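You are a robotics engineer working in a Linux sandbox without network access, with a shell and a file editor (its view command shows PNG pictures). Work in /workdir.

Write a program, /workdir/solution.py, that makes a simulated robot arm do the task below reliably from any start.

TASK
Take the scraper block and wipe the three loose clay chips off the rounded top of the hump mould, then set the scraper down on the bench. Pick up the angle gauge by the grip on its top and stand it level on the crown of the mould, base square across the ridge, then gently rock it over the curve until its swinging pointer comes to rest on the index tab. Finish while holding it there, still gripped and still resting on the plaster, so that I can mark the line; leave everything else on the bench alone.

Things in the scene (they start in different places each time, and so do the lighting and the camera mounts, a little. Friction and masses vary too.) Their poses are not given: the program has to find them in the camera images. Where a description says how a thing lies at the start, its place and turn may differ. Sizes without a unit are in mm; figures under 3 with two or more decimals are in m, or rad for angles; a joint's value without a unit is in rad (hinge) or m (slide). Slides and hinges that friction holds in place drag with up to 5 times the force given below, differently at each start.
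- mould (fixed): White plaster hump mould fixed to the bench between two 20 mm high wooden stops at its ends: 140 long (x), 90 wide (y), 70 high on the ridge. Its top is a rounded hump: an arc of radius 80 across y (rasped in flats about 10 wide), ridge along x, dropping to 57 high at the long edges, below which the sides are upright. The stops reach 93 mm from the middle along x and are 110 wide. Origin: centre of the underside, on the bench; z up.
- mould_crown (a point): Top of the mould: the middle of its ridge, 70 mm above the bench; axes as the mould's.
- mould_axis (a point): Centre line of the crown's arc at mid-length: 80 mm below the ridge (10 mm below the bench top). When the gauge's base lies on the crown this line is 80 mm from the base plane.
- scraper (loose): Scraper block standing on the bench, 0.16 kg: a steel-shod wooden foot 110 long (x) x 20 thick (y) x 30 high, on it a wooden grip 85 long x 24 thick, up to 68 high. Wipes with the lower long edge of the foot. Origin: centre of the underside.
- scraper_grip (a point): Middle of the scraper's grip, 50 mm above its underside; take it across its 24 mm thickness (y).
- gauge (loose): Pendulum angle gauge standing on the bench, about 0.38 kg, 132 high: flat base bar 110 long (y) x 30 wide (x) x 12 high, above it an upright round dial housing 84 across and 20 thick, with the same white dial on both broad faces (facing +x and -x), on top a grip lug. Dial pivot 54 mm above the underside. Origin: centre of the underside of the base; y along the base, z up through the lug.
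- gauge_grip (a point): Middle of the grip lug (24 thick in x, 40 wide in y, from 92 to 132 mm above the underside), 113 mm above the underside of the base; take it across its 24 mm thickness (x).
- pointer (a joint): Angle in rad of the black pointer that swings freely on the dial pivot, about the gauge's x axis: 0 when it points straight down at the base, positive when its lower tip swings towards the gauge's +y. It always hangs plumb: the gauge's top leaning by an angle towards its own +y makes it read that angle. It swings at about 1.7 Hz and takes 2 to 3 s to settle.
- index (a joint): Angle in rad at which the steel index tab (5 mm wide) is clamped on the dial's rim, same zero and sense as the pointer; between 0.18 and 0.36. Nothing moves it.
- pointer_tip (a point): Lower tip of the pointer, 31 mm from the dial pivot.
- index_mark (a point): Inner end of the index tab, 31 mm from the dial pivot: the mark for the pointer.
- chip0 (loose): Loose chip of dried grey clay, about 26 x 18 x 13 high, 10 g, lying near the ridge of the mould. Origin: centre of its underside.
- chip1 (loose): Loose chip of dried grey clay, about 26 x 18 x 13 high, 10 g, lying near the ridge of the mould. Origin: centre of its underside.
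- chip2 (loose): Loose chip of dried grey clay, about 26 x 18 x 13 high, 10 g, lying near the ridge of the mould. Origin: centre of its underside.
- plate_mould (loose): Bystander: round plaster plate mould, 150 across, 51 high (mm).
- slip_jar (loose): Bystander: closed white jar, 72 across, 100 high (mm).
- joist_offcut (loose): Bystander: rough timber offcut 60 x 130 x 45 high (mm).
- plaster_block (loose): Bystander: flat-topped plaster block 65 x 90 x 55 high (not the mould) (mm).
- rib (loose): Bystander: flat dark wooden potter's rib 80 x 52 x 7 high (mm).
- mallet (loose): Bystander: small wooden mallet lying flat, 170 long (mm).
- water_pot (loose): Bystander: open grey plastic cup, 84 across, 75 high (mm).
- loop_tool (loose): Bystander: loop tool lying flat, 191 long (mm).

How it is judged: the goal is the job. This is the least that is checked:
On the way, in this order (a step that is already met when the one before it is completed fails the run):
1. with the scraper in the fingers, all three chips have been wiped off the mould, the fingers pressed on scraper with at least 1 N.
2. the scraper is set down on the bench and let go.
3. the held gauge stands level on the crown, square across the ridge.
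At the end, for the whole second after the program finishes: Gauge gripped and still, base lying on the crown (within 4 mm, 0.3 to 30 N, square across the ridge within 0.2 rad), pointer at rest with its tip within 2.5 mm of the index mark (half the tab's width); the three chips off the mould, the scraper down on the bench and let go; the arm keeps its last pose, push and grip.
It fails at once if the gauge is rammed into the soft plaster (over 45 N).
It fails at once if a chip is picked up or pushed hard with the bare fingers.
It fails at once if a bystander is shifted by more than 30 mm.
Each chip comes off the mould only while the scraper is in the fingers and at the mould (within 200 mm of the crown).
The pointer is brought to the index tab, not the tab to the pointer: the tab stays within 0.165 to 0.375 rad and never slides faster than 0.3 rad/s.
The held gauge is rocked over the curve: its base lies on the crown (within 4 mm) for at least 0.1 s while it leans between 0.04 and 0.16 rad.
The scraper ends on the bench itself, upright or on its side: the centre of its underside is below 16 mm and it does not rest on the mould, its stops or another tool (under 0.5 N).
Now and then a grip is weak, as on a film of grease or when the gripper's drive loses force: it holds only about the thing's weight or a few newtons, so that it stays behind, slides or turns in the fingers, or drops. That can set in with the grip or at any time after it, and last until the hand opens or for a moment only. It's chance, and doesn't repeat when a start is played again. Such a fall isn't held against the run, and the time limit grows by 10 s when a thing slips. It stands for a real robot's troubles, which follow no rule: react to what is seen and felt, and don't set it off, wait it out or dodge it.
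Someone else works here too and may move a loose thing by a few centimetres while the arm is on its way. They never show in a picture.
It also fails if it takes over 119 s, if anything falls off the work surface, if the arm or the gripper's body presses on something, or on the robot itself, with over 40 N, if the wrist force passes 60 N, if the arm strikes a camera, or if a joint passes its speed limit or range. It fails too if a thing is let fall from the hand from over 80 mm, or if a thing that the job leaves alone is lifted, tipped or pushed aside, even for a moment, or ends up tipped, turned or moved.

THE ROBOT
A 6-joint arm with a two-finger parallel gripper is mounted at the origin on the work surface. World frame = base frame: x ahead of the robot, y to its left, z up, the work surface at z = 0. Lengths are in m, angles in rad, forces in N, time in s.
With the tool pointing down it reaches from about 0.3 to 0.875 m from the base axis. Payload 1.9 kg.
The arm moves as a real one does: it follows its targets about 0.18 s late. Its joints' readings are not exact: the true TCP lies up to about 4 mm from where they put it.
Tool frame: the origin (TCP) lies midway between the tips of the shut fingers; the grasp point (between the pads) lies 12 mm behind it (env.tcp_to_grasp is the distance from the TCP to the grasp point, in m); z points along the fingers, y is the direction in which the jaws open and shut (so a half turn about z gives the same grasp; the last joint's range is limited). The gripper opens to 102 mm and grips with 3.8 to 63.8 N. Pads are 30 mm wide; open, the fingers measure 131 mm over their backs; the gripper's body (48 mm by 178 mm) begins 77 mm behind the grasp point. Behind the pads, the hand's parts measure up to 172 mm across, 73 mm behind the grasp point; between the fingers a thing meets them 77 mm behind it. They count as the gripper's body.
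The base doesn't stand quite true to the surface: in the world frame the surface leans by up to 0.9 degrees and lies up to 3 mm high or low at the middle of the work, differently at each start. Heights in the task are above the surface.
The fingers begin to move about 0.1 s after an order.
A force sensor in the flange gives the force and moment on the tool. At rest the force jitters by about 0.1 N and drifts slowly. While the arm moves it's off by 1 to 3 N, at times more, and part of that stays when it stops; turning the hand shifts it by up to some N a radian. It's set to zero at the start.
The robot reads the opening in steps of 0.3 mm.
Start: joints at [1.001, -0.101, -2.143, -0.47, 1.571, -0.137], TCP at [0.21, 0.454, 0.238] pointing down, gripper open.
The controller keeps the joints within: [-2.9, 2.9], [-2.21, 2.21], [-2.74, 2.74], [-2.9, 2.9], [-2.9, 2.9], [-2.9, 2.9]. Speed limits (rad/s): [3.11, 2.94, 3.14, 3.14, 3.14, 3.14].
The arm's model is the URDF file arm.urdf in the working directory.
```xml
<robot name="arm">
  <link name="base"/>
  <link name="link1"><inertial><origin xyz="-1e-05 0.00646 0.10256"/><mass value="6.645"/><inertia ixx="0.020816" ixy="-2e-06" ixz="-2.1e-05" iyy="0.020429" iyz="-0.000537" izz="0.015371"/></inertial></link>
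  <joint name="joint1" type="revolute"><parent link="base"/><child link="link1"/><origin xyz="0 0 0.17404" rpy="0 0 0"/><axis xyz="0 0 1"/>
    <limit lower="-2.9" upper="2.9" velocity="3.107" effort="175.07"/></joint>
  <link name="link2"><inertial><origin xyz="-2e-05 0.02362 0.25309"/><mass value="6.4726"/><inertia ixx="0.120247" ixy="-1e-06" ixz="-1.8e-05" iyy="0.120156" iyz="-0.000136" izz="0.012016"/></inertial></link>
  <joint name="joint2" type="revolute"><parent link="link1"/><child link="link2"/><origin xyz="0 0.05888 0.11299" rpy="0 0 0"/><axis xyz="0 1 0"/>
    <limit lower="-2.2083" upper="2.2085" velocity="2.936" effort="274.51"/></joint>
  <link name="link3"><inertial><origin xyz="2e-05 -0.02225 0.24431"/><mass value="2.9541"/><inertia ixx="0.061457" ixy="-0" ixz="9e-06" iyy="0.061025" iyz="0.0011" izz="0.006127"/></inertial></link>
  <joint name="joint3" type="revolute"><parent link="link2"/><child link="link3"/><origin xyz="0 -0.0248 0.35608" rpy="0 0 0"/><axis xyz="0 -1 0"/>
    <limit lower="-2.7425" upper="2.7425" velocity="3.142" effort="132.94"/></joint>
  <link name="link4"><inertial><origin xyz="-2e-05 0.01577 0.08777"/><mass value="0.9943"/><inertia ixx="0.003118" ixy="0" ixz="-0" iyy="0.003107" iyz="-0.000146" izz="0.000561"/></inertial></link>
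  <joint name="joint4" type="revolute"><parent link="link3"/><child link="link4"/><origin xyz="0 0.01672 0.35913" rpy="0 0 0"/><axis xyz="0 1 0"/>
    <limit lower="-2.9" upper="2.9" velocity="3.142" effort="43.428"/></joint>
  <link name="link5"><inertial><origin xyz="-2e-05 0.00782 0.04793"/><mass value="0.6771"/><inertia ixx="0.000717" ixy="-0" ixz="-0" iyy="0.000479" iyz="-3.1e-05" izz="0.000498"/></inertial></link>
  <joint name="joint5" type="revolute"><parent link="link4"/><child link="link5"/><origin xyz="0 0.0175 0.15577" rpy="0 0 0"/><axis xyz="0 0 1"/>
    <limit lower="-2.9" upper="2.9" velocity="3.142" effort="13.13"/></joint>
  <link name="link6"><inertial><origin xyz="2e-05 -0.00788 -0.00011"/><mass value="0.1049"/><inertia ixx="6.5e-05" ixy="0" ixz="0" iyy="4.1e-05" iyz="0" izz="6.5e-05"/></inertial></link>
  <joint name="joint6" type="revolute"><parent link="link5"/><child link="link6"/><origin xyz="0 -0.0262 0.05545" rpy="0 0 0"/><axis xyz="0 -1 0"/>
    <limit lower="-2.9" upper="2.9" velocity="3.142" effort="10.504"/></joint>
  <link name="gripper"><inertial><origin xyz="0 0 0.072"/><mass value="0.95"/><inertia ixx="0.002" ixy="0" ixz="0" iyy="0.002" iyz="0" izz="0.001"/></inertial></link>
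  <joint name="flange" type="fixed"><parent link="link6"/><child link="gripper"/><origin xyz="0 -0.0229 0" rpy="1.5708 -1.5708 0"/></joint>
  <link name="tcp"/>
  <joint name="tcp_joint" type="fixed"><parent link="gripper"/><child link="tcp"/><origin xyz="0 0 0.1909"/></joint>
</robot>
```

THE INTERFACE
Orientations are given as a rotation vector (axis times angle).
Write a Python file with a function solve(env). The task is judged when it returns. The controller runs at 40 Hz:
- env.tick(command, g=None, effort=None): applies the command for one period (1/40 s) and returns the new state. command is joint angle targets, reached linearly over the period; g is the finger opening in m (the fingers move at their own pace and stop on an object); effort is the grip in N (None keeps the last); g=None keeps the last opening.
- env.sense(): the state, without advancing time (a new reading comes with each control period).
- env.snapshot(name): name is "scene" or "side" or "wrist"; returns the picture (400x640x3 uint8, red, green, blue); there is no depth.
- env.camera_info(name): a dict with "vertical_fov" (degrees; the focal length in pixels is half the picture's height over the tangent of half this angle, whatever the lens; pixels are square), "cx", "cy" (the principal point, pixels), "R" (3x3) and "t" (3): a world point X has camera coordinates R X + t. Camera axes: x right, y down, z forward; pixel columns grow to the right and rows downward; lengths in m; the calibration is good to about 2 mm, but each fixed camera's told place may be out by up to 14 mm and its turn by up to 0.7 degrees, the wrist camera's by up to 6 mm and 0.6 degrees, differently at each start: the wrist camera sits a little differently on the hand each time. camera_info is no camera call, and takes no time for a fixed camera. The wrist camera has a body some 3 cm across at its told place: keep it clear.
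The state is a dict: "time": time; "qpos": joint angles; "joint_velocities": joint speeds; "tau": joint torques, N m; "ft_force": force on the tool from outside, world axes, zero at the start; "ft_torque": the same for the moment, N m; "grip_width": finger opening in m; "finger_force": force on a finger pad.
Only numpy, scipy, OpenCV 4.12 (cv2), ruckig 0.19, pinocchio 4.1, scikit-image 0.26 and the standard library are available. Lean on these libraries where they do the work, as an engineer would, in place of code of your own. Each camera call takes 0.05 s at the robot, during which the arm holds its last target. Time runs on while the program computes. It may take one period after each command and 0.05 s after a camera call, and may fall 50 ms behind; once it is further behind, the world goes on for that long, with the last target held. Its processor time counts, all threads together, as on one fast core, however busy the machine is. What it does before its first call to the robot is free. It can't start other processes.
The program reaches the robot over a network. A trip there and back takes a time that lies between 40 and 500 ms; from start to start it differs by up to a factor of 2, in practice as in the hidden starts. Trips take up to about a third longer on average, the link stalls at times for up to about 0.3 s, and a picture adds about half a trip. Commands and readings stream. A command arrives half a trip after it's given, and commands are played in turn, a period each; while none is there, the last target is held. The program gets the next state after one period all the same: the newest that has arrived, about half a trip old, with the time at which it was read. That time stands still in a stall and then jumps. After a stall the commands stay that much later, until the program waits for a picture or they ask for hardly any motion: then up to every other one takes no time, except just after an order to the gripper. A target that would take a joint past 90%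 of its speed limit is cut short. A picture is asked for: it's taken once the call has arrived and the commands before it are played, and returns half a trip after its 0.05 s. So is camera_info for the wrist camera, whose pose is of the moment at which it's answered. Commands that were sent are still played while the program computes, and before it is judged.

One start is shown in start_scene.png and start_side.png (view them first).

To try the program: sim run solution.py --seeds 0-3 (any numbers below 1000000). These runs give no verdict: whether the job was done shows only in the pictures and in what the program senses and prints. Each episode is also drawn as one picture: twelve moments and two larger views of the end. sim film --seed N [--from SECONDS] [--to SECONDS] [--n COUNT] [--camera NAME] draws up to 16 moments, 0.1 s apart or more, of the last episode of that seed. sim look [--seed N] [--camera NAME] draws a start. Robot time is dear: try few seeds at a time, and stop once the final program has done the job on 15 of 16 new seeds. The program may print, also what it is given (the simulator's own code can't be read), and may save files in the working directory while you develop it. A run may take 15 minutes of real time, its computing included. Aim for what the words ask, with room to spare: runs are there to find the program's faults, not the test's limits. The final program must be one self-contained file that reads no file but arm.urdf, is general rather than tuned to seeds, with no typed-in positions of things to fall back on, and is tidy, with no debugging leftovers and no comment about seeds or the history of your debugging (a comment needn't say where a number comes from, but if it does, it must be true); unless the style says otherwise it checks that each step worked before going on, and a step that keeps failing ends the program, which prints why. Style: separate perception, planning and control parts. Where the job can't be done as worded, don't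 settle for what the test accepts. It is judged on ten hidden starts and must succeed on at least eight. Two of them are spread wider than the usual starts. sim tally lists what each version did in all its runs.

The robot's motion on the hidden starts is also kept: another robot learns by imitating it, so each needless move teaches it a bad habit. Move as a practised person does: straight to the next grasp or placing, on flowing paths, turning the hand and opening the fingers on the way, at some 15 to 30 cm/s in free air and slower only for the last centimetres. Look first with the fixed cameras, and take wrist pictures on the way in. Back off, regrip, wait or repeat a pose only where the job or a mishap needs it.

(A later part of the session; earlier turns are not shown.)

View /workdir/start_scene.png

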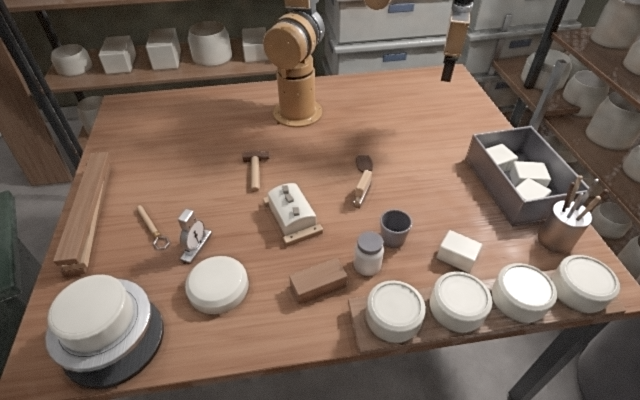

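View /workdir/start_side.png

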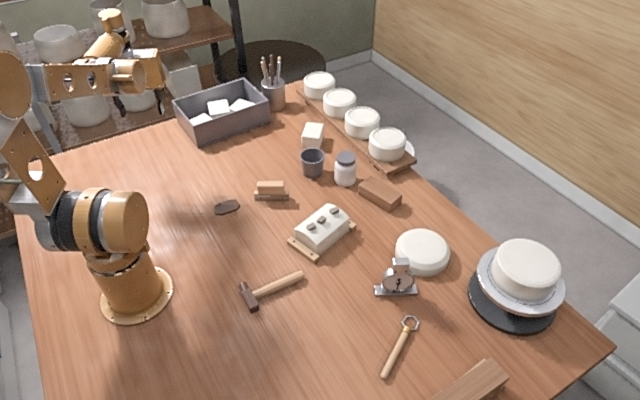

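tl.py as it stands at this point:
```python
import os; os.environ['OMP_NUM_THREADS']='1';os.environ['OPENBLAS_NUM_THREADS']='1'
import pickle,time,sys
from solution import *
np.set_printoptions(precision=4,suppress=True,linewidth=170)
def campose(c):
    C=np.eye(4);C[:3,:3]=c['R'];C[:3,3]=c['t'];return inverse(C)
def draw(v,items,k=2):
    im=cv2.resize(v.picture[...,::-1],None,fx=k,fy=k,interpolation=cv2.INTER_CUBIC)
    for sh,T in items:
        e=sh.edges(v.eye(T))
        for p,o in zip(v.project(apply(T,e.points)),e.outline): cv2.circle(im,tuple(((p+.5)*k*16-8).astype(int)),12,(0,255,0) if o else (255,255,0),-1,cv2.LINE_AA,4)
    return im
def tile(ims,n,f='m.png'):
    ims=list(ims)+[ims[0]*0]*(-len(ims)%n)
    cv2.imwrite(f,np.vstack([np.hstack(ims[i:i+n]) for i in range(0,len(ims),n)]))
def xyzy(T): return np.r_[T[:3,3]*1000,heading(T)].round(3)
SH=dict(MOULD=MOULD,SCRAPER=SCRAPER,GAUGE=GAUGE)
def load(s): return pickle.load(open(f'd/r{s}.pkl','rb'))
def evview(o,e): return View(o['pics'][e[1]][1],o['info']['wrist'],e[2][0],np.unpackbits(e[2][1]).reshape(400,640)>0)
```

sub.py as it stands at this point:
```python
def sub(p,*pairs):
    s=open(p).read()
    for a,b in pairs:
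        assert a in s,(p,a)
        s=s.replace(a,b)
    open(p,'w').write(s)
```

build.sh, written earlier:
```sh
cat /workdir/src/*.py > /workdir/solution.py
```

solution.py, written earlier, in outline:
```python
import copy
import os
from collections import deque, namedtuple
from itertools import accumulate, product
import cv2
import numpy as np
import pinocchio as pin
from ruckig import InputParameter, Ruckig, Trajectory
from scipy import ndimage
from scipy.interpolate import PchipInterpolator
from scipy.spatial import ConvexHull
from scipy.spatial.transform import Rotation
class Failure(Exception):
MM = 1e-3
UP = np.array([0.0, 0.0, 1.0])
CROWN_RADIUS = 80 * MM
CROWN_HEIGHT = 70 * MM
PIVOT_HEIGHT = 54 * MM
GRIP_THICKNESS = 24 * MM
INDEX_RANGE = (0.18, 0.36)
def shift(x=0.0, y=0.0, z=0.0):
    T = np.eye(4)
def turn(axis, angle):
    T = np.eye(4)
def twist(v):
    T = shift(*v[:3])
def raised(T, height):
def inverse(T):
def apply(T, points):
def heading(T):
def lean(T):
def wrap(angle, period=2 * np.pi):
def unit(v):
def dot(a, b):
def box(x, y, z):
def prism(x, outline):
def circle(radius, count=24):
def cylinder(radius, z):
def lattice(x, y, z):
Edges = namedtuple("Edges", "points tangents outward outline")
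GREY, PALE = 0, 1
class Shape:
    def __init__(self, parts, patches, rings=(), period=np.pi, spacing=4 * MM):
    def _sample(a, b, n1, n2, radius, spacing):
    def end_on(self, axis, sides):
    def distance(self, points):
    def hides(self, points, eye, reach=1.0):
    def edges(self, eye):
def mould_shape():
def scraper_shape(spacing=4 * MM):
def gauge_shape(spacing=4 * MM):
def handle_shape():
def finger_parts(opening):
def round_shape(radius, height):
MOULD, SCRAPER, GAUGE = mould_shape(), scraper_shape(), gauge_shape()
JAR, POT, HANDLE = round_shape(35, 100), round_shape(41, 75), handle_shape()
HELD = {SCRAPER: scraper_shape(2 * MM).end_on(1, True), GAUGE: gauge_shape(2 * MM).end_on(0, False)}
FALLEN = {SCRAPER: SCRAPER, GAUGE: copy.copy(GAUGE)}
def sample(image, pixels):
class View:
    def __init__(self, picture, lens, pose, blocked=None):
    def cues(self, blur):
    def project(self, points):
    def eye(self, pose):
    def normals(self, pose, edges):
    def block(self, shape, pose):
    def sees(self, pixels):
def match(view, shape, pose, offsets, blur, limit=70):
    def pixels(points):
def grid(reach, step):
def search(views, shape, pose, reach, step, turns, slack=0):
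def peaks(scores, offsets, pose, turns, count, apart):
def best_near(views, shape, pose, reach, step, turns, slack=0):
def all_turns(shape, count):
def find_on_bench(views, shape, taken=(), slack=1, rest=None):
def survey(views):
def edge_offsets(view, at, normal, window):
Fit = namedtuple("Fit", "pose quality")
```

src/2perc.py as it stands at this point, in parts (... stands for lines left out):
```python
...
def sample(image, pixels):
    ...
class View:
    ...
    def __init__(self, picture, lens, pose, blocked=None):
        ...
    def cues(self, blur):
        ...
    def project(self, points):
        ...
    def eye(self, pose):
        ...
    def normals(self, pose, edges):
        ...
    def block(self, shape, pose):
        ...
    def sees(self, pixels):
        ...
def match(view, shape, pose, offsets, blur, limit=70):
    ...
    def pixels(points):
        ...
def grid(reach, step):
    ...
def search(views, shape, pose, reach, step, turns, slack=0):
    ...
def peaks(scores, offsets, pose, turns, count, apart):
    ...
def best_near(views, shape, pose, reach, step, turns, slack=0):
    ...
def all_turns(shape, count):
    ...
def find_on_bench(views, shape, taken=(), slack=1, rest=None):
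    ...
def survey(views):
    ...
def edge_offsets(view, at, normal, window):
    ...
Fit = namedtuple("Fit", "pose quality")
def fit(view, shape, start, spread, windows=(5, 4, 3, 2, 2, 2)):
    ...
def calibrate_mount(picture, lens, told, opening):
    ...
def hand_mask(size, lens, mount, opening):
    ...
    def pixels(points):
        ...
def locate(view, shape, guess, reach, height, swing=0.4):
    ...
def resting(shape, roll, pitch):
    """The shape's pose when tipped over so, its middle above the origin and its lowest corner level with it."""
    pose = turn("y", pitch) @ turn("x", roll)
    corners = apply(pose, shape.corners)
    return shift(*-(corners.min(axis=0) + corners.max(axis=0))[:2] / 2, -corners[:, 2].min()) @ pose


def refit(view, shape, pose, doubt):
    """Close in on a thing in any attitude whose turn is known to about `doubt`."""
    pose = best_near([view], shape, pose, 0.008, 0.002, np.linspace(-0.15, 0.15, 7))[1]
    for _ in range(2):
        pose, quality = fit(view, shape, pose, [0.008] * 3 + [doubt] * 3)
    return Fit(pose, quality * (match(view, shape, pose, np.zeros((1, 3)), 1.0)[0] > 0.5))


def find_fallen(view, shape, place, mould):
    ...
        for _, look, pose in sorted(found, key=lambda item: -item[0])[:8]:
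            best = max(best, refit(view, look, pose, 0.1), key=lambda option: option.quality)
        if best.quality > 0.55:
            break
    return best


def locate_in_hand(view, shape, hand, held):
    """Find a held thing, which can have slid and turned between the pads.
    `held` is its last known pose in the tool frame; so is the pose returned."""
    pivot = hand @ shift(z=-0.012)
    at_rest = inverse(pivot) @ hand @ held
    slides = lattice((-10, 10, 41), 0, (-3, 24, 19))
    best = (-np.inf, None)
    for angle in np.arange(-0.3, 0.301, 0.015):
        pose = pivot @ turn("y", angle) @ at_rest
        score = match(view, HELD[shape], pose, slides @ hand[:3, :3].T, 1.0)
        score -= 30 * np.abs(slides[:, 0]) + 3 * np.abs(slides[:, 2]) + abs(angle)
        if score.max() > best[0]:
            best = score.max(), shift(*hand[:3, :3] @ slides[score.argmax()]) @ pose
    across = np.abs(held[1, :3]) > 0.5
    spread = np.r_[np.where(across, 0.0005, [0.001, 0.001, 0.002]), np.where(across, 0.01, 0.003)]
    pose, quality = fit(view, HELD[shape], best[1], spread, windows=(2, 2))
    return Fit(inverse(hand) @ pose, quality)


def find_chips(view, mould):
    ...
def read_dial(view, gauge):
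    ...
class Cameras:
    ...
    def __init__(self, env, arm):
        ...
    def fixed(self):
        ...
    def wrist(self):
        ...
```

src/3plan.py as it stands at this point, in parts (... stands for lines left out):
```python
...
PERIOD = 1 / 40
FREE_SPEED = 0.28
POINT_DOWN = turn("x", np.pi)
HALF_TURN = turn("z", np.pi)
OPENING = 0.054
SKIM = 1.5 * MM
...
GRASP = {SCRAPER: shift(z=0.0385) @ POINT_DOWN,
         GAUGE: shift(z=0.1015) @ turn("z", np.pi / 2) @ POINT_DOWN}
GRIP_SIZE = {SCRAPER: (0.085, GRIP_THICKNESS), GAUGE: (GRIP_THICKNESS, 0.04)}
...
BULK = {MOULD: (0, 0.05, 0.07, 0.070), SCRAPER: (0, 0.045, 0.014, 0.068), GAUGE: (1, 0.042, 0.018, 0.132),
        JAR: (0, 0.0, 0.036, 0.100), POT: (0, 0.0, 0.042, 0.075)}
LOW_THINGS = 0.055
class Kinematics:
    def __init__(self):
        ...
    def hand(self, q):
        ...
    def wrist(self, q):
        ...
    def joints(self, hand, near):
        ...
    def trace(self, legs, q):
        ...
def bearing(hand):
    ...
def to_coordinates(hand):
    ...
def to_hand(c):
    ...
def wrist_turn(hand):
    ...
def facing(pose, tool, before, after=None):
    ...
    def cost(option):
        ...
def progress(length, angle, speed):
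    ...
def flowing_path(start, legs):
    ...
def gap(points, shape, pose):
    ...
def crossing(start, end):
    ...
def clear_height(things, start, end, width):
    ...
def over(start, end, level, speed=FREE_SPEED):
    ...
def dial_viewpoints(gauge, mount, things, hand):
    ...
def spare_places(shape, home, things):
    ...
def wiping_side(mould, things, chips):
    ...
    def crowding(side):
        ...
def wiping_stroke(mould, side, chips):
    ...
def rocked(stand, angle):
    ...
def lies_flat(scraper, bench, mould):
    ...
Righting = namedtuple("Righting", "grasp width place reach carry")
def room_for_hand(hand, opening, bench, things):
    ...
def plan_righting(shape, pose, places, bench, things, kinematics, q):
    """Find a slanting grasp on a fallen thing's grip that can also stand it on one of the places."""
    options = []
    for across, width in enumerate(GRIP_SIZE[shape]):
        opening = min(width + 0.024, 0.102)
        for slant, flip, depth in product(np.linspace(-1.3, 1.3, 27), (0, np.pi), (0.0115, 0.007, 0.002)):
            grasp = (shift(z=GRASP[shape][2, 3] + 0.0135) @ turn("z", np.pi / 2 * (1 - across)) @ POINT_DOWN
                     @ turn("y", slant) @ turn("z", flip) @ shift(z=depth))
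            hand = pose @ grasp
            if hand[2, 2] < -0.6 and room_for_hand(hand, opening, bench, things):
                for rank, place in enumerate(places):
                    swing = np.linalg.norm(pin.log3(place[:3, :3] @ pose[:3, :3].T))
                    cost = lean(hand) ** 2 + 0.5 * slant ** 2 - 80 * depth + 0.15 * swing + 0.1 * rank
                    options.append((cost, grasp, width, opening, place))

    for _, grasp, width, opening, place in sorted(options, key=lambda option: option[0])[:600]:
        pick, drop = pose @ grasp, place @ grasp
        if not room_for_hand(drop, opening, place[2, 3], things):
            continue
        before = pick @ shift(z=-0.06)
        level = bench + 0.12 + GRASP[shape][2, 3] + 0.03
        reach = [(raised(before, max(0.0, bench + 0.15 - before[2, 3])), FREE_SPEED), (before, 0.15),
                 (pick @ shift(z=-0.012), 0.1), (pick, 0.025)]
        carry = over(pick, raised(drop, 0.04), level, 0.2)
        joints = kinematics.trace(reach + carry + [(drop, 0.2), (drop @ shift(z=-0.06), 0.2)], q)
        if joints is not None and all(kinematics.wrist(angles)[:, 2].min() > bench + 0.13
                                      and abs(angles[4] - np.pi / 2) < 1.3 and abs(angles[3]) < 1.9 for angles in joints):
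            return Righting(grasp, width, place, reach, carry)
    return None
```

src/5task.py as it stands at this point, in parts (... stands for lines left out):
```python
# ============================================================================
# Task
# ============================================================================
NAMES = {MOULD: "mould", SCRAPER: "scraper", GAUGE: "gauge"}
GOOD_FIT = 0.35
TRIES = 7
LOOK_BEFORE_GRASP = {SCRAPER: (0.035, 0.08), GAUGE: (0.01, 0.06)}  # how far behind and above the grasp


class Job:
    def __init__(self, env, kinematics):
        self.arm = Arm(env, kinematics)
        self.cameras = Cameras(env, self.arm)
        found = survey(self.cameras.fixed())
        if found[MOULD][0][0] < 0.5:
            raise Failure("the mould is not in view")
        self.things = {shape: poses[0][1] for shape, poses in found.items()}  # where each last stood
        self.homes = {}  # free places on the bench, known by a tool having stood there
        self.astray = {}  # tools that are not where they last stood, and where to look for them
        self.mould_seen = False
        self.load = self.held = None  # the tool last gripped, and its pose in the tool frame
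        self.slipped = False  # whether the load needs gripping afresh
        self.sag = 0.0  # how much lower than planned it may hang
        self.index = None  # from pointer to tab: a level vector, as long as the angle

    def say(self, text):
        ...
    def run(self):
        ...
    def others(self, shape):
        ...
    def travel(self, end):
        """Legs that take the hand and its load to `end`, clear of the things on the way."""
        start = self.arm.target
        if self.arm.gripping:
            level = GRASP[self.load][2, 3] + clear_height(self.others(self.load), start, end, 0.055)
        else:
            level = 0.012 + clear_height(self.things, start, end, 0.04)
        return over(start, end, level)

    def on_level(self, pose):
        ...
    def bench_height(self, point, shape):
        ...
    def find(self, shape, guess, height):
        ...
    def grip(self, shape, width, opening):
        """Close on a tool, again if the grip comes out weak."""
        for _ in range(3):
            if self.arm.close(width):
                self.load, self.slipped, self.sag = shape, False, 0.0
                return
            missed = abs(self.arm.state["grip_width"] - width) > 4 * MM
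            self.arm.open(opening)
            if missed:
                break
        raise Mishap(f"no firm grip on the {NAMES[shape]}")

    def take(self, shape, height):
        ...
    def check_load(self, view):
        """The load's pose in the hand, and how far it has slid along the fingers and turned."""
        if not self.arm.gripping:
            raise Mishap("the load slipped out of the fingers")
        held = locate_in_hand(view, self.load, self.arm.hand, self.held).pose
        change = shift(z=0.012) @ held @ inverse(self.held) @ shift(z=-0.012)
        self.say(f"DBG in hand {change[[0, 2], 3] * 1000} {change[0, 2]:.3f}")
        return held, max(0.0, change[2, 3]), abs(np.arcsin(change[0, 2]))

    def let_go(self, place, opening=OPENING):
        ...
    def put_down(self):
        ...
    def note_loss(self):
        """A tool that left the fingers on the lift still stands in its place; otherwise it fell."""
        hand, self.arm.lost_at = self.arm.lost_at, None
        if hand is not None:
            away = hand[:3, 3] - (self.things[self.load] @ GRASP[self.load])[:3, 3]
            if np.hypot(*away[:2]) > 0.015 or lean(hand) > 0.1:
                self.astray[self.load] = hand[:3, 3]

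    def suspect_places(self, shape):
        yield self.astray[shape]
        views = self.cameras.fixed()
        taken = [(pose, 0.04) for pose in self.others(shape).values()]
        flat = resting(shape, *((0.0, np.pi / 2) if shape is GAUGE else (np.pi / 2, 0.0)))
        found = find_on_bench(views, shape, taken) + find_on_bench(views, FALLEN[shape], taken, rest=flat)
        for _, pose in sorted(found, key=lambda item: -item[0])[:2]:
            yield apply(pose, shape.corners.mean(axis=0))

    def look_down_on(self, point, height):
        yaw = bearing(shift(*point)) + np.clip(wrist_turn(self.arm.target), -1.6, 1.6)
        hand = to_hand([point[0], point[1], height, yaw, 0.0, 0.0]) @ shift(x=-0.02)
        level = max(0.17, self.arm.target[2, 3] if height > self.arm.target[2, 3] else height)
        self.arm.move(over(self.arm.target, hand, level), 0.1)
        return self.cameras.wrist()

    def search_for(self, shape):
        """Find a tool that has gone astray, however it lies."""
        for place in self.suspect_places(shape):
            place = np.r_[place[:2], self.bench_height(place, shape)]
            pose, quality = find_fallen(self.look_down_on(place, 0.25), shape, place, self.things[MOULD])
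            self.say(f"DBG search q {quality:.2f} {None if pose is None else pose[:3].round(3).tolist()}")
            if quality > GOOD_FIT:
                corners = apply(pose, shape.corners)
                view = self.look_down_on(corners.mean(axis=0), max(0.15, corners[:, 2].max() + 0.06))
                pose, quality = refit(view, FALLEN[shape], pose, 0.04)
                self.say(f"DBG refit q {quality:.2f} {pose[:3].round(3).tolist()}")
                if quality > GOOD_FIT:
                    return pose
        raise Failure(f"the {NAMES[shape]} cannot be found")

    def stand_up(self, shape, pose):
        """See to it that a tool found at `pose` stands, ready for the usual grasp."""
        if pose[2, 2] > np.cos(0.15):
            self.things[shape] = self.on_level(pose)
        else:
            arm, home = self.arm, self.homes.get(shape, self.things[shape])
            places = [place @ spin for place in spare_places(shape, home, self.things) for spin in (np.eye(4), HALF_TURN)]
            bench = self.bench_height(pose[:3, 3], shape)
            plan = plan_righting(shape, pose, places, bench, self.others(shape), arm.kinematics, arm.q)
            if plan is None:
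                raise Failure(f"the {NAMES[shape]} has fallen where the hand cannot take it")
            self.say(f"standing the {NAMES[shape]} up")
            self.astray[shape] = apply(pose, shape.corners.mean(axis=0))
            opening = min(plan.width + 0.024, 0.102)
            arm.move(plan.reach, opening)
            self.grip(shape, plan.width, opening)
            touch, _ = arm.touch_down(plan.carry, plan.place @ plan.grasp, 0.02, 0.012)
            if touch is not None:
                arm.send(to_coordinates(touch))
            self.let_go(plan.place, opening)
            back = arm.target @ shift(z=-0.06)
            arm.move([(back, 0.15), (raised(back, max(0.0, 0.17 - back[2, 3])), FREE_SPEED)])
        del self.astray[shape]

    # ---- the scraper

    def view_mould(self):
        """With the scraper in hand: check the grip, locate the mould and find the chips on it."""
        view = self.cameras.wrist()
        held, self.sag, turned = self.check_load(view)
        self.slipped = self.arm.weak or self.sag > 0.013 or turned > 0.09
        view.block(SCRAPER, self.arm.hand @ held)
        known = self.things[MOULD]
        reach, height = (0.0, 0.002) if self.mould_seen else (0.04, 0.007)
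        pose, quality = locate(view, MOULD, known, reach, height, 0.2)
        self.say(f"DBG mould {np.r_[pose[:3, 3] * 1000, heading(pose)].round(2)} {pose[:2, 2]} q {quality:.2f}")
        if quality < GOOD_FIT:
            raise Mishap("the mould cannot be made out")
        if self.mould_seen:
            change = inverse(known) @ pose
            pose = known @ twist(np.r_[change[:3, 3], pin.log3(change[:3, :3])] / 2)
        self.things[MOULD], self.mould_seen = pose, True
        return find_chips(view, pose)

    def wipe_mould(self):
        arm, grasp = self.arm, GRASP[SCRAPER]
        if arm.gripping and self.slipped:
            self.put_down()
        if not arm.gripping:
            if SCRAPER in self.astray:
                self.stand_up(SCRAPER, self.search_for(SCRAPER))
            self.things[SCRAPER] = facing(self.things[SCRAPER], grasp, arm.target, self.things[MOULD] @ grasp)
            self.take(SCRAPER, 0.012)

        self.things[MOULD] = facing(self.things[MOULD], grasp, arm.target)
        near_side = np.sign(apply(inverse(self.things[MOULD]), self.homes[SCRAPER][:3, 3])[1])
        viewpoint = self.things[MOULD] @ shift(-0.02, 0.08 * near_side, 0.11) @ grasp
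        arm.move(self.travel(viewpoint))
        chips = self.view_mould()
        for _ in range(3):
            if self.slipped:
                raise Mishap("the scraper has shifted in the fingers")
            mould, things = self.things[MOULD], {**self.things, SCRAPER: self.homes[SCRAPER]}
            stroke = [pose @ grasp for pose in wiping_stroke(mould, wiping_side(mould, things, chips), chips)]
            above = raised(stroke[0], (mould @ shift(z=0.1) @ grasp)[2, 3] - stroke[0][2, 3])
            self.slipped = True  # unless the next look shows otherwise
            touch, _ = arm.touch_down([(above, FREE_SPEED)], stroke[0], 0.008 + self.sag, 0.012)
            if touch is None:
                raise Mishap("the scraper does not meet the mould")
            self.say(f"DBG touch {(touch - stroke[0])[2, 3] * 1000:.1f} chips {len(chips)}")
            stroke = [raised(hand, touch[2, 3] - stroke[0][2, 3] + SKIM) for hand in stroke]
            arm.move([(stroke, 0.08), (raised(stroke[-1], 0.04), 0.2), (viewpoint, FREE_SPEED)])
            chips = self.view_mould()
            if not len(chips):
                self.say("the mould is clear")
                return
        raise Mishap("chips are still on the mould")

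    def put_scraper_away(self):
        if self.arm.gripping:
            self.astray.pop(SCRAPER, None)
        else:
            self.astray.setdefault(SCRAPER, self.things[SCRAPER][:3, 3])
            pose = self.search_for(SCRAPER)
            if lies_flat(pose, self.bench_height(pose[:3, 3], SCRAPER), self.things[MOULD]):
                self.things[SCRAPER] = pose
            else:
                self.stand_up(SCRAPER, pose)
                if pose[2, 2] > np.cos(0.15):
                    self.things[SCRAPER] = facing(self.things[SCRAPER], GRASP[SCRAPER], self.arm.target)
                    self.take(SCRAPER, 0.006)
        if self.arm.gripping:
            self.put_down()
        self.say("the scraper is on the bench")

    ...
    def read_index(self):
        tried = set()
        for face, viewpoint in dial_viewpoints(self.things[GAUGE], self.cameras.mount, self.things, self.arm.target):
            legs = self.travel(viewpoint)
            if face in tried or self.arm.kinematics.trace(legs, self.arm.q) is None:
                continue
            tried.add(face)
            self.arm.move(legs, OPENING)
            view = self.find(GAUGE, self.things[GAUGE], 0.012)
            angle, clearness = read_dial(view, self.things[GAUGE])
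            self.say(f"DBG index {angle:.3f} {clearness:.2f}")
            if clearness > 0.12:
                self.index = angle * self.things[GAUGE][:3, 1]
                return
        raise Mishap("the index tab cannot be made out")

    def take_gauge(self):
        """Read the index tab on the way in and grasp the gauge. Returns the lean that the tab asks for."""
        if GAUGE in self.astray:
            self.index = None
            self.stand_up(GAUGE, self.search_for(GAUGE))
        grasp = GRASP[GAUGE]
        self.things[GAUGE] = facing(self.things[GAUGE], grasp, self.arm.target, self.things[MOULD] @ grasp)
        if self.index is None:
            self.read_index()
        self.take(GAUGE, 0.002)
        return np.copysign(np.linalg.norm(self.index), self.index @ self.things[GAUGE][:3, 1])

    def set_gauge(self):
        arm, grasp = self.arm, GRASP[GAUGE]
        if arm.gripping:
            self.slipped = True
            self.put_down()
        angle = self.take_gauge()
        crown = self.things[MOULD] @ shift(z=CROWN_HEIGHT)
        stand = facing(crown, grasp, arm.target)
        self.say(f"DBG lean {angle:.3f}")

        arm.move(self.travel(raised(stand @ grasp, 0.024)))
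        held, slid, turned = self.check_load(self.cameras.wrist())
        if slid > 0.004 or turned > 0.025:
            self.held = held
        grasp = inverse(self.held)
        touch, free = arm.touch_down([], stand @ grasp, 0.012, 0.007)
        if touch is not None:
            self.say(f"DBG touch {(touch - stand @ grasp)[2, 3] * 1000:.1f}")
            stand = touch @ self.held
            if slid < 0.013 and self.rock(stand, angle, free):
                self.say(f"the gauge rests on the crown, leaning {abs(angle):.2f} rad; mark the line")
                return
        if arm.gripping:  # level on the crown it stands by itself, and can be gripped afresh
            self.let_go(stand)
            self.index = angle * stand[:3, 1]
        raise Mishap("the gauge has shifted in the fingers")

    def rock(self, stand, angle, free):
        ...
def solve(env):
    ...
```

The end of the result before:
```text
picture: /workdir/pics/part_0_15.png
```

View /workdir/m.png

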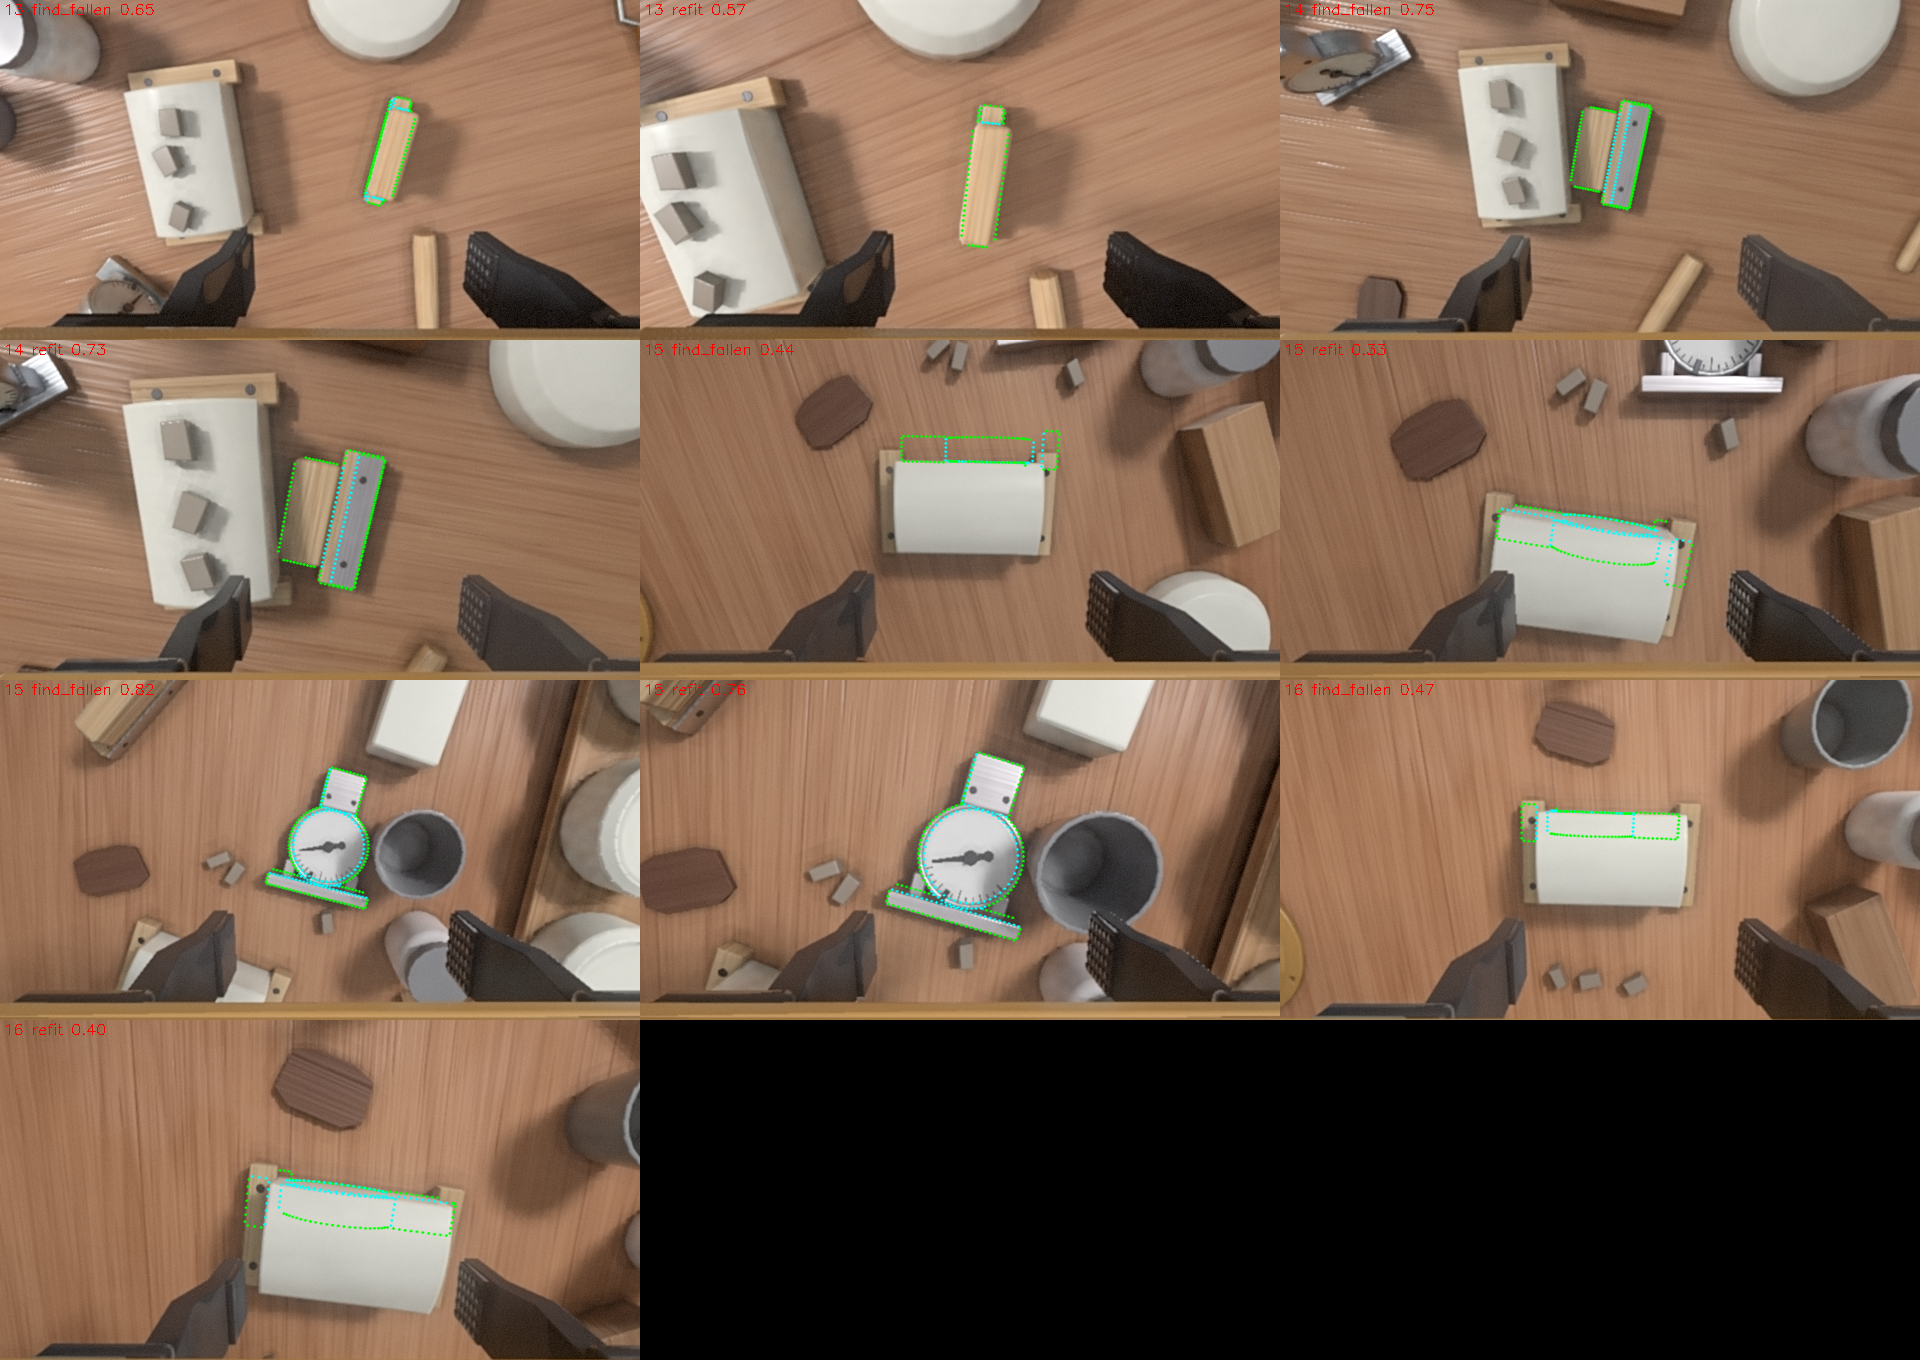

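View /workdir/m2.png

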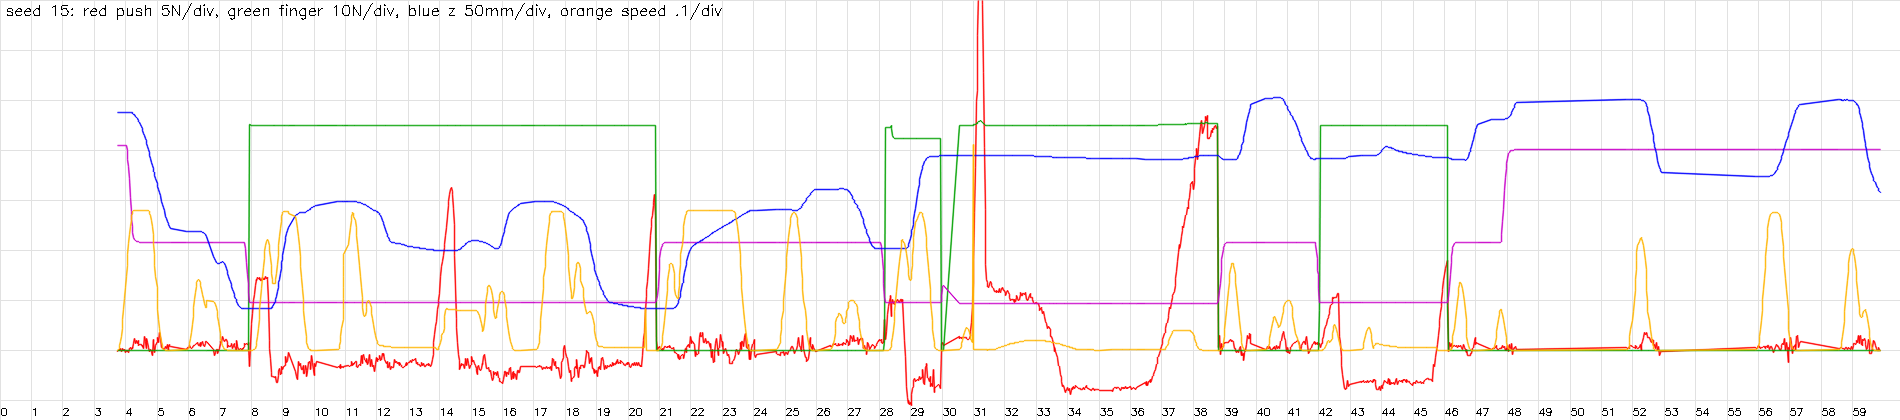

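```bash
cd /workdir; cat > t12.py <<'E'
from tl import *
import glob
for s in sys.argv[1:]:
    L=load(s)['log'];t=np.array([r['time'] for *_,r in L]);f=np.array([r['finger_force'] for *_,r in L]);w=np.array([r['grip_width'] for *_,r in L])
    lab,n=ndimage.label((f>1)&(w>.015));out=[]
    for k in range(1,n+1):
        i=np.where(lab==k)[0][1:-1]
        if len(i)<3: continue
        top=f[i].max();low=i[f[i]<top-1.2]
        out.append(f'[{t[i[0]]:.1f}-{t[i[-1]]:.1f}'+(f' LOW {f[low].min():.1f} +{t[low[0]]-t[i[0]]:.2f}..{t[low[-1]]-t[i[0]]:.2f}]' if len(low) else ']'))
    print(s,*out)
E
python t12.py $(seq 0 16); cat > t13.py <<'E'
from tl import *
import solution as S
K=Kinematics()
for s,sh in[(14,SCRAPER),(15,GAUGE)]:
    o=load(s);vs=[View(p[1],o['info'][p[0]],campose(o['info'][p[0]])) for p in o['pics'][1:3]];th={k:v[0][1] for k,v in survey(vs).items()}
    pose=[e for e in o['ev'] if e[0]=='refit'][-1][5][0];home=th.pop(sh);q=o['log'][-1][0]
    pickle.dump((pose,home,{i:th.get(k) for i,k in enumerate((MOULD,JAR,POT,GAUGE,SCRAPER))},q),open(f'd/fall{s}.pkl','wb'))
    print(apply(pose,sh.corners)[:,2].min(), home[:3,3],q)
    for across in (0,1):
      for slant in np.linspace(-1.5,1.5,16):
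        g=shift(z=GRASP[sh][2,3]+.0135)@turn('z',np.pi/2*(1-across))@POINT_DOWN@turn('y',slant)@shift(z=.007);h=pose@g
        if h[2,2]<-.6:
            op=min(GRIP_SIZE[sh][across]+.024,.102);print(across,round(slant,2),round(lean(h),2),h[2,3].round(3),room_for_hand(h,op,0,{}),room_for_hand(h,op,0,th),[ (room_for_hand(home@sp@g@fl,op,0,th),K.trace([(home@sp@g@fl,.2)],q) is not None) for sp in(np.eye(4),HALF_TURN) for fl in (np.eye(4),HALF_TURN)])
E
python t13.py
```

```text
0 [7.9-24.9] [32.5-45.2 LOW 23.3 +1.43..1.48]
1 [9.0-26.9] [33.2-46.6]
2 [8.9-24.6] [31.8-47.5]
3 [7.7-21.1] [28.7-37.8]
4 [9.7-21.3] [28.4-37.6]
5 [8.5-22.7] [29.2-37.0 LOW 29.7 +0.32..0.67]
6 [7.5-19.5] [26.4-36.3]
7 [9.1-23.4] [31.3-42.6]
8 [9.5-18.1] [21.7-34.2] [42.2-51.9]
9 [9.6-19.0] [22.7-37.1] [44.9-54.0]
10 [8.0-21.5] [28.3-38.1]
11 [8.4-21.7] [29.6-40.8]
12 [8.3-22.5] [32.0-43.4]
13 [10.3-12.2] [20.6-32.9] [39.7-49.6]
14 [9.9-11.7]
15 [8.0-20.8] [28.2-29.9 LOW 42.3 +0.22..1.72] [30.6-38.8] [42.0-46.1]
16 [9.7-23.2] [30.4-32.1]
5.9969020549072855e-05 [ 0.556 -0.338  0.   ] [-0.3154  0.2011 -2.124  -0.7543  1.5708 -0.4772]
0 -1.5 0.17 0.007 True False [(np.False_, False), (np.False_, False), (np.False_, False), (np.False_, False)]
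0 -1.3 0.37 0.007 False False [(np.False_, True), (np.False_, True), (np.False_, False), (np.False_, False)]
0 -1.1 0.57 0.008 False False [(np.False_, True), (True, True), (np.False_, True), (True, True)]
0 -0.9 0.77 0.009 False False [(True, True), (True, True), (True, True), (True, True)]
-0.003366157817284155 [ 0.498 -0.135  0.   ] [ 0.1761  0.4195 -1.8185 -0.6672  1.5708 -1.5306]
1 0.9 0.76 0.004 False False [(True, True), (True, True), (True, False), (True, True)]
1 1.1 0.56 0.003 False False [(True, False), (True, False), (True, False), (True, True)]
1 1.3 0.36 0.003 False False [(True, False), (True, False), (True, False), (True, True)]
1 1.5 0.16 0.002 False False [(True, False), (np.False_, False), (True, False), (np.False_, False)]
```

```bash
cd /workdir; python - <<'E'
from sub import sub
p='src/2perc.py';s=open(p).read()
a=s.index("def refit(");b=s.index("def locate_in_hand")
s=s[:a]+'''def refit(view, shape, pose):
    """Close in on a thing in any attitude. It is taken to lie flat if that fits about as well."""
    pose = best_near([view], shape, pose, 0.008, 0.002, np.linspace(-0.15, 0.15, 7))[1]
    for _ in range(2):
        pose, quality = fit(view, shape, pose, [0.008] * 3 + [0.08] * 3)
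    vertical = np.abs(pose[2, :3]) > np.cos(0.25)
    if vertical.any():
        axis = pose[:3, vertical.argmax()]
        middle = apply(pose, shape.corners.mean(axis=0))
        flat = twist([*middle, *np.cross(axis * np.sign(axis[2]), UP)]) @ shift(*-middle) @ pose
        flat = fit(view, shape, flat, np.r_[[0.008] * 3, np.where(vertical, 0.1, 0.008)])
        if flat.quality > quality - 0.08:
            pose, quality = flat
    return Fit(pose, quality * (match(view, shape, pose, np.zeros((1, 3)), 1.0)[0] > 0.65))


# Roll and pitch of a tool that stands, lies on a side or lies on an end; and of one propped on something.
FLAT = [(0.0, 0.0), (np.pi / 2, 0.0), (0.0, np.pi / 2), (1.86, 0.0)]
PROPPED = [(roll, pitch) for roll in np.arange(-4, 5) * 0.4 for pitch in np.arange(4) * 0.4 if pitch or roll > 0]


def find_fallen(view, shape, place, mould, attitudes):
    """Find a tool that has fallen near a place on the bench, or onto the mould."""
    turns, found = np.arange(24) * np.pi / 12, []
    for roll, pitch in attitudes:
        look = FALLEN[shape] if roll or pitch else shape
        rest = resting(shape, roll, pitch)
        sites = [(shift(*place) @ rest, 0.18, 0.007) if attitudes is FLAT else (shift(*place) @ rest, 0.13, 0.009)]
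        if attitudes is FLAT and np.linalg.norm(place - mould[:3, 3]) < 0.2:
            sites.append((shift(*mould[:3, 3] + CROWN_HEIGHT * UP) @ rest, 0.06, 0.005))
        for pose, reach, step in sites:
            scores, offsets = search([view], look, pose, reach, step, turns)
            found += [(score, look, peak) for score, peak in peaks(scores, offsets, pose, turns, 2, 4)]
    fits = [refit(view, look, pose) for _, look, pose in sorted(found, key=lambda item: -item[0])[:8]]
    return max((found for found in fits
                if MOULD.distance(apply(inverse(mould) @ found.pose, shape.corners)).min() > -8 * MM),
               key=lambda found: found.quality, default=Fit(None, 0.0))


'''+s[b:]
open(p,'w').write(s)

sub('src/3plan.py',("product(np.linspace(-1.3, 1.3, 27), (0, np.pi), (0.0115, 0.007, 0.002))","product(np.linspace(-1.55, 1.55, 21), (0, np.pi), (0.0115, 0.007, 0.003, -0.001))"),
("that can also stand it on one of the places.","that can also take it to one of the poses in `places`."),
("""            hand = pose @ grasp
            if hand[2, 2] < -0.6 and room_for_hand(hand, opening, bench, things):
""","""            hand = pose @ grasp
            if hand[2, 2] < -0.6 and room_for_hand(hand, opening, bench, things):
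"""),
("cost = lean(hand) ** 2 + 0.5 * slant ** 2 - 80 * depth + 0.15 * swing + 0.1 * rank","cost = lean(hand) ** 2 + 0.5 * lean(place @ grasp) ** 2 - 60 * depth + 0.15 * swing + 0.1 * rank"),
("room_for_hand(drop, opening, place[2, 3], things)","room_for_hand(drop, opening, apply(place, shape.corners)[:, 2].min() - 2 * MM, things)"),
("    for _, grasp, width, opening, place in sorted(options, key=lambda option: option[0])[:600]:\n","    traced = 0\n    for _, grasp, width, opening, place in sorted(options, key=lambda option: option[0]):\n"),
("            return Righting(grasp, width, place, reach, carry)\n","            return Righting(grasp, width, place, reach, carry)\n        traced += 1\n        if traced > 60:\n            break\n"),
)

p='src/5task.py';s=open(p).read()
a=s.index("    def suspect_places");b=s.index("    # ---- the scraper")
s=s[:a]+'''    def suspect_places(self, shape):
        yield self.astray[shape]
        views = self.cameras.fixed()
        taken = [(pose, 0.04) for pose in self.others(shape).values()]
        flat = resting(shape, *FLAT[2 if shape is GAUGE else 1])
        found = find_on_bench(views, shape, taken) + find_on_bench(views, FALLEN[shape], taken, rest=flat)
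        for _, pose in sorted(found, key=lambda item: -item[0])[:2]:
            yield apply(pose, shape.corners.mean(axis=0))

    def look_down_on(self, point, height):
        start = self.arm.target
        point = point[:2] * np.clip(np.hypot(*point[:2]), 0.4, 0.78) / np.hypot(*point[:2])
        yaw = bearing(shift(*point)) + np.clip(wrist_turn(start), -1.6, 1.6)
        hand = to_hand([*point, height, yaw, 0.0, 0.0]) @ shift(x=-0.03)
        level = 0.012 + clear_height(self.things, start, hand, 0.06)
        self.arm.move(over(start, hand, max(level, min(height, start[2, 3] + 0.06))), 0.1)
        return self.cameras.wrist()

    def sightings(self, shape):
        """Likely poses of a tool that has gone astray; the quicker searches come first."""
        looks = []
        for place in self.suspect_places(shape):
            place = np.r_[place[:2], self.bench_height(place, shape)]
            looks.append((self.look_down_on(place, 0.27), shape, place, self.things[MOULD]))
            yield find_fallen(*looks[-1], FLAT)
        for look in looks[:2]:
            yield find_fallen(*look, PROPPED)

    def search_for(self, shape):
        """Find a tool that has gone astray, however it lies, and confirm that from close by."""
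        for pose, quality in self.sightings(shape):
            self.say(f"DBG search q {quality:.2f} {None if pose is None else pose[:3].round(3).tolist()}")
            if quality > SURE_FIT:
                corners = apply(pose, shape.corners)
                view = self.look_down_on(corners.mean(axis=0), max(0.15, corners[:, 2].max() + 0.06))
                pose, quality = refit(view, FALLEN[shape], pose)
                self.say(f"DBG refit q {quality:.2f} {pose[:3].round(3).tolist()}")
                if quality > SURE_FIT:
                    self.astray[shape] = apply(pose, shape.corners.mean(axis=0))
                    return pose
        raise Failure(f"the {NAMES[shape]} cannot be found")

    def stand_up(self, shape, pose):
        """See to it that a tool found at `pose` stands, ready for the usual grasp.
        One that is hemmed in is first laid in a free place."""
        arm, others = self.arm, self.others(shape)
        if pose[2, 2] > np.cos(0.15):
            self.things[shape] = self.on_level(pose)
            del self.astray[shape]
            return
        spots = spare_places(shape, self.homes.get(shape, self.things[shape]), self.things)
        spots = [spot @ spin for spot in spots for spin in (np.eye(4), HALF_TURN)]
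        bench = self.bench_height(pose[:3, 3], shape)
        sideways = 2 if shape is GAUGE else 1
        flats = [resting(shape, *sign * np.array(FLAT[sideways])) for sign in (1, -1)]
        for places in (spots, [spot @ flat for spot in spots for flat in flats]):
            plan = plan_righting(shape, pose, places, bench, others, arm.kinematics, arm.q)
            if plan:
                break
        else:
            raise Failure(f"the {NAMES[shape]} has fallen where the hand cannot take it")
        self.say(f"taking up the fallen {NAMES[shape]}")
        opening = min(plan.width + 0.024, 0.102)
        arm.move(plan.reach, opening)
        self.grip(shape, plan.width, opening)
        self.slipped = True
        touch, _ = arm.touch_down(plan.carry, plan.place @ plan.grasp, 0.016, 0.012)
        if touch is not None:
            arm.send(to_coordinates(touch))
        arm.open(opening)
        self.astray[shape] = apply(plan.place, shape.corners.mean(axis=0))
        back = arm.target @ shift(z=-0.06)
        arm.move([(back, 0.15), (raised(back, max(0.0, 0.17 - back[2, 3])), FREE_SPEED)])
        if places is not spots:
            raise Mishap(f"the {NAMES[shape]} is in the clear but not yet standing")
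        self.things[shape] = plan.place
        del self.astray[shape]

'''+s[b:]
a=s.index("    def set_gauge");b=s.index("    def rock(")
s=s[:a]+'''    def land_gauge(self):
        """Stand the held gauge level on the crown. Returns its pose there and the force reading in the air."""
        arm, grasp = self.arm, GRASP[GAUGE]
        stand = facing(self.things[MOULD] @ shift(z=CROWN_HEIGHT), grasp, arm.target)
        arm.move(self.travel(raised(stand @ grasp, 0.026)))
        view = self.cameras.wrist()
        held, self.sag, turned = self.check_load(view)
        self.say(f"DBG weight {self.unloaded - arm.push(8):.1f}")
        if self.sag > 0.013 or turned > 0.15 or self.unloaded - arm.push(8) < 0.4 * GAUGE_WEIGHT:
            raise Mishap("the gauge has slid in the fingers")
        if self.sag > 0.004 or turned > 0.025:
            self.held = held

        view.block(GAUGE, arm.hand @ held)
        mould, quality = locate(view, MOULD, self.things[MOULD], 0.0, 0.002)
        self.say(f"DBG mould {(mould - self.things[MOULD])[:3, 3] * 1000} q {quality:.2f}")
        if quality > GOOD_FIT:
            stand[:2, 3] = apply(mould, CROWN_HEIGHT * UP)[:2]
        touch, free = arm.touch_down([], stand @ inverse(self.held), 0.011, 0.009)
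        if touch is None:
            self.let_go(stand)
            raise Mishap("the grip yields as the gauge meets the crown")
        self.say(f"DBG touch {(touch @ self.held - stand)[2, 3] * 1000:.1f}")
        return touch @ self.held, free

    def set_gauge(self):
        if self.arm.gripping:
            self.slipped = True
            self.put_down()
        angle = self.take_gauge()
        stand, free = self.land_gauge()
        if self.rock(stand, angle, free):
            self.say(f"the gauge rests on the crown, leaning {abs(angle):.2f} rad; mark the line")
            return
        # Level on the crown the gauge stands by itself; otherwise it goes back to the bench for a new grip.
        if self.arm.weak or self.check_load(self.cameras.wrist())[2] < 0.06:
            self.let_go(stand)
        raise Mishap("the gauge has shifted in the fingers")

'''+s[b:]
s=s.replace("GOOD_FIT = 0.35\n","GOOD_FIT, SURE_FIT = 0.35, 0.5\nGAUGE_WEIGHT = 3.7\n")
s=s.replace('''        for _ in range(3):
            if self.arm.close(width):''','''        self.unloaded = self.arm.push(8)
        for _ in range(3):
            if self.arm.close(width):''')
s=s.replace("        self.sag = 0.0  # how","        self.unloaded = 0.0  # the force reading before it was gripped\n        self.sag = 0.0  # how")
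# the tab's side is kept as a sign in the gauge's own frame
s=s.replace("self.index = None  # from pointer to tab: a level vector, as long as the angle","self.index = None  # from pointer to tab, positive towards the +y of the gauge's pose in self.things")
s=s.replace("self.index = angle * self.things[GAUGE][:3, 1]","self.index = angle")
s=s.replace('''        self.things[GAUGE] = facing(self.things[GAUGE], grasp, self.arm.target, self.things[MOULD] @ grasp)
        if self.index is None:
            self.read_index()
        self.take(GAUGE, 0.002)
        return np.copysign(np.linalg.norm(self.index), self.index @ self.things[GAUGE][:3, 1])
''','''        if self.index is None:
            self.things[GAUGE] = facing(self.things[GAUGE], grasp, self.arm.target, self.things[MOULD] @ grasp)
            self.read_index()
        self.take(GAUGE, 0.006 if GAUGE in self.gripped else 0.002)
''').replace(" Returns the lean that the tab asks for.","").replace("        angle = self.take_gauge()\n","        self.take_gauge()\n").replace("self.rock(stand, angle, free)","self.rock(stand, self.index, free)").replace("leaning {abs(angle):.2f}","leaning {abs(self.index):.2f}")
s=s.replace("0.006 if GAUGE in self.gripped else 0.002","0.006 if self.load is GAUGE else 0.002")
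open(p,'w').write(s)
sub('src/5task.py',('''        if self.arm.gripping:
            self.astray.pop(SCRAPER, None)
        else:
''','''        if not self.arm.gripping:
'''))
E
sh build.sh; cat > t13.py <<'E'
from tl import *
K=Kinematics()
for s in sys.argv[1:]:
    o=load(s)
    pose,home,th,q=pickle.load(open(f'd/fall{s}.pkl','rb'));sh=SCRAPER if th[4] is None else GAUGE;th={k:th[i] for i,k in enumerate((MOULD,JAR,POT,GAUGE,SCRAPER)) if th[i] is not None}
    e=[e for e in o['ev'] if e[0]=='refit'][-1];pose,ql=refit(evview(o,e),FALLEN[sh],pose);print(pose[2],ql);b=apply(pose,sh.corners)[:,2].min();print(b)
    spots=[p@x for p in spare_places(sh,home,th) for x in(np.eye(4),HALF_TURN)];fl=[resting(sh,*sg*np.array(FLAT[2 if sh is GAUGE else 1])) for sg in(1,-1)]
    for pl in(spots,[a@f for a in spots for f in fl]):
        t=time.process_time();P=plan_righting(sh,pose,pl,b,th,K,q);print(time.process_time()-t,P and (lean(pose@P.grasp),lean(P.place@P.grasp),P.width,(pose@P.grasp)[2,3]))
for s in (13,14,15,16):
    o=load(s)
    for e in o['ev']:
        if e[0]=='find_fallen':
            for A in(FLAT,PROPPED):
                t=time.process_time();F=find_fallen(evview(o,e),SH[e[3][0]],*e[3][1:],A);print(s,round(F.quality,2),round(time.process_time()-t,1))
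E
python t13.py 14 15
```

```text
[ 0.0011  1.     -0.0007  0.0162] 0.6858541418183637
0.00433390480612178
0.02131354799999996 None
0.020695408000000026 None
[-1.     -0.0002 -0.002   0.0162] 0.6686391142531956
0.0014489221329374215
0.02373677899999993 None
0.02329047900000003 None
13 0.73 1.3
13 0.5 2.3
14 0.68 1.2
14 0.73 2.1
15 0.39 1.4
15 0.0 2.5
15 0.82 1.4
15 0.82 3.4
16 0.39 1.7
16 0.0 3.0
```

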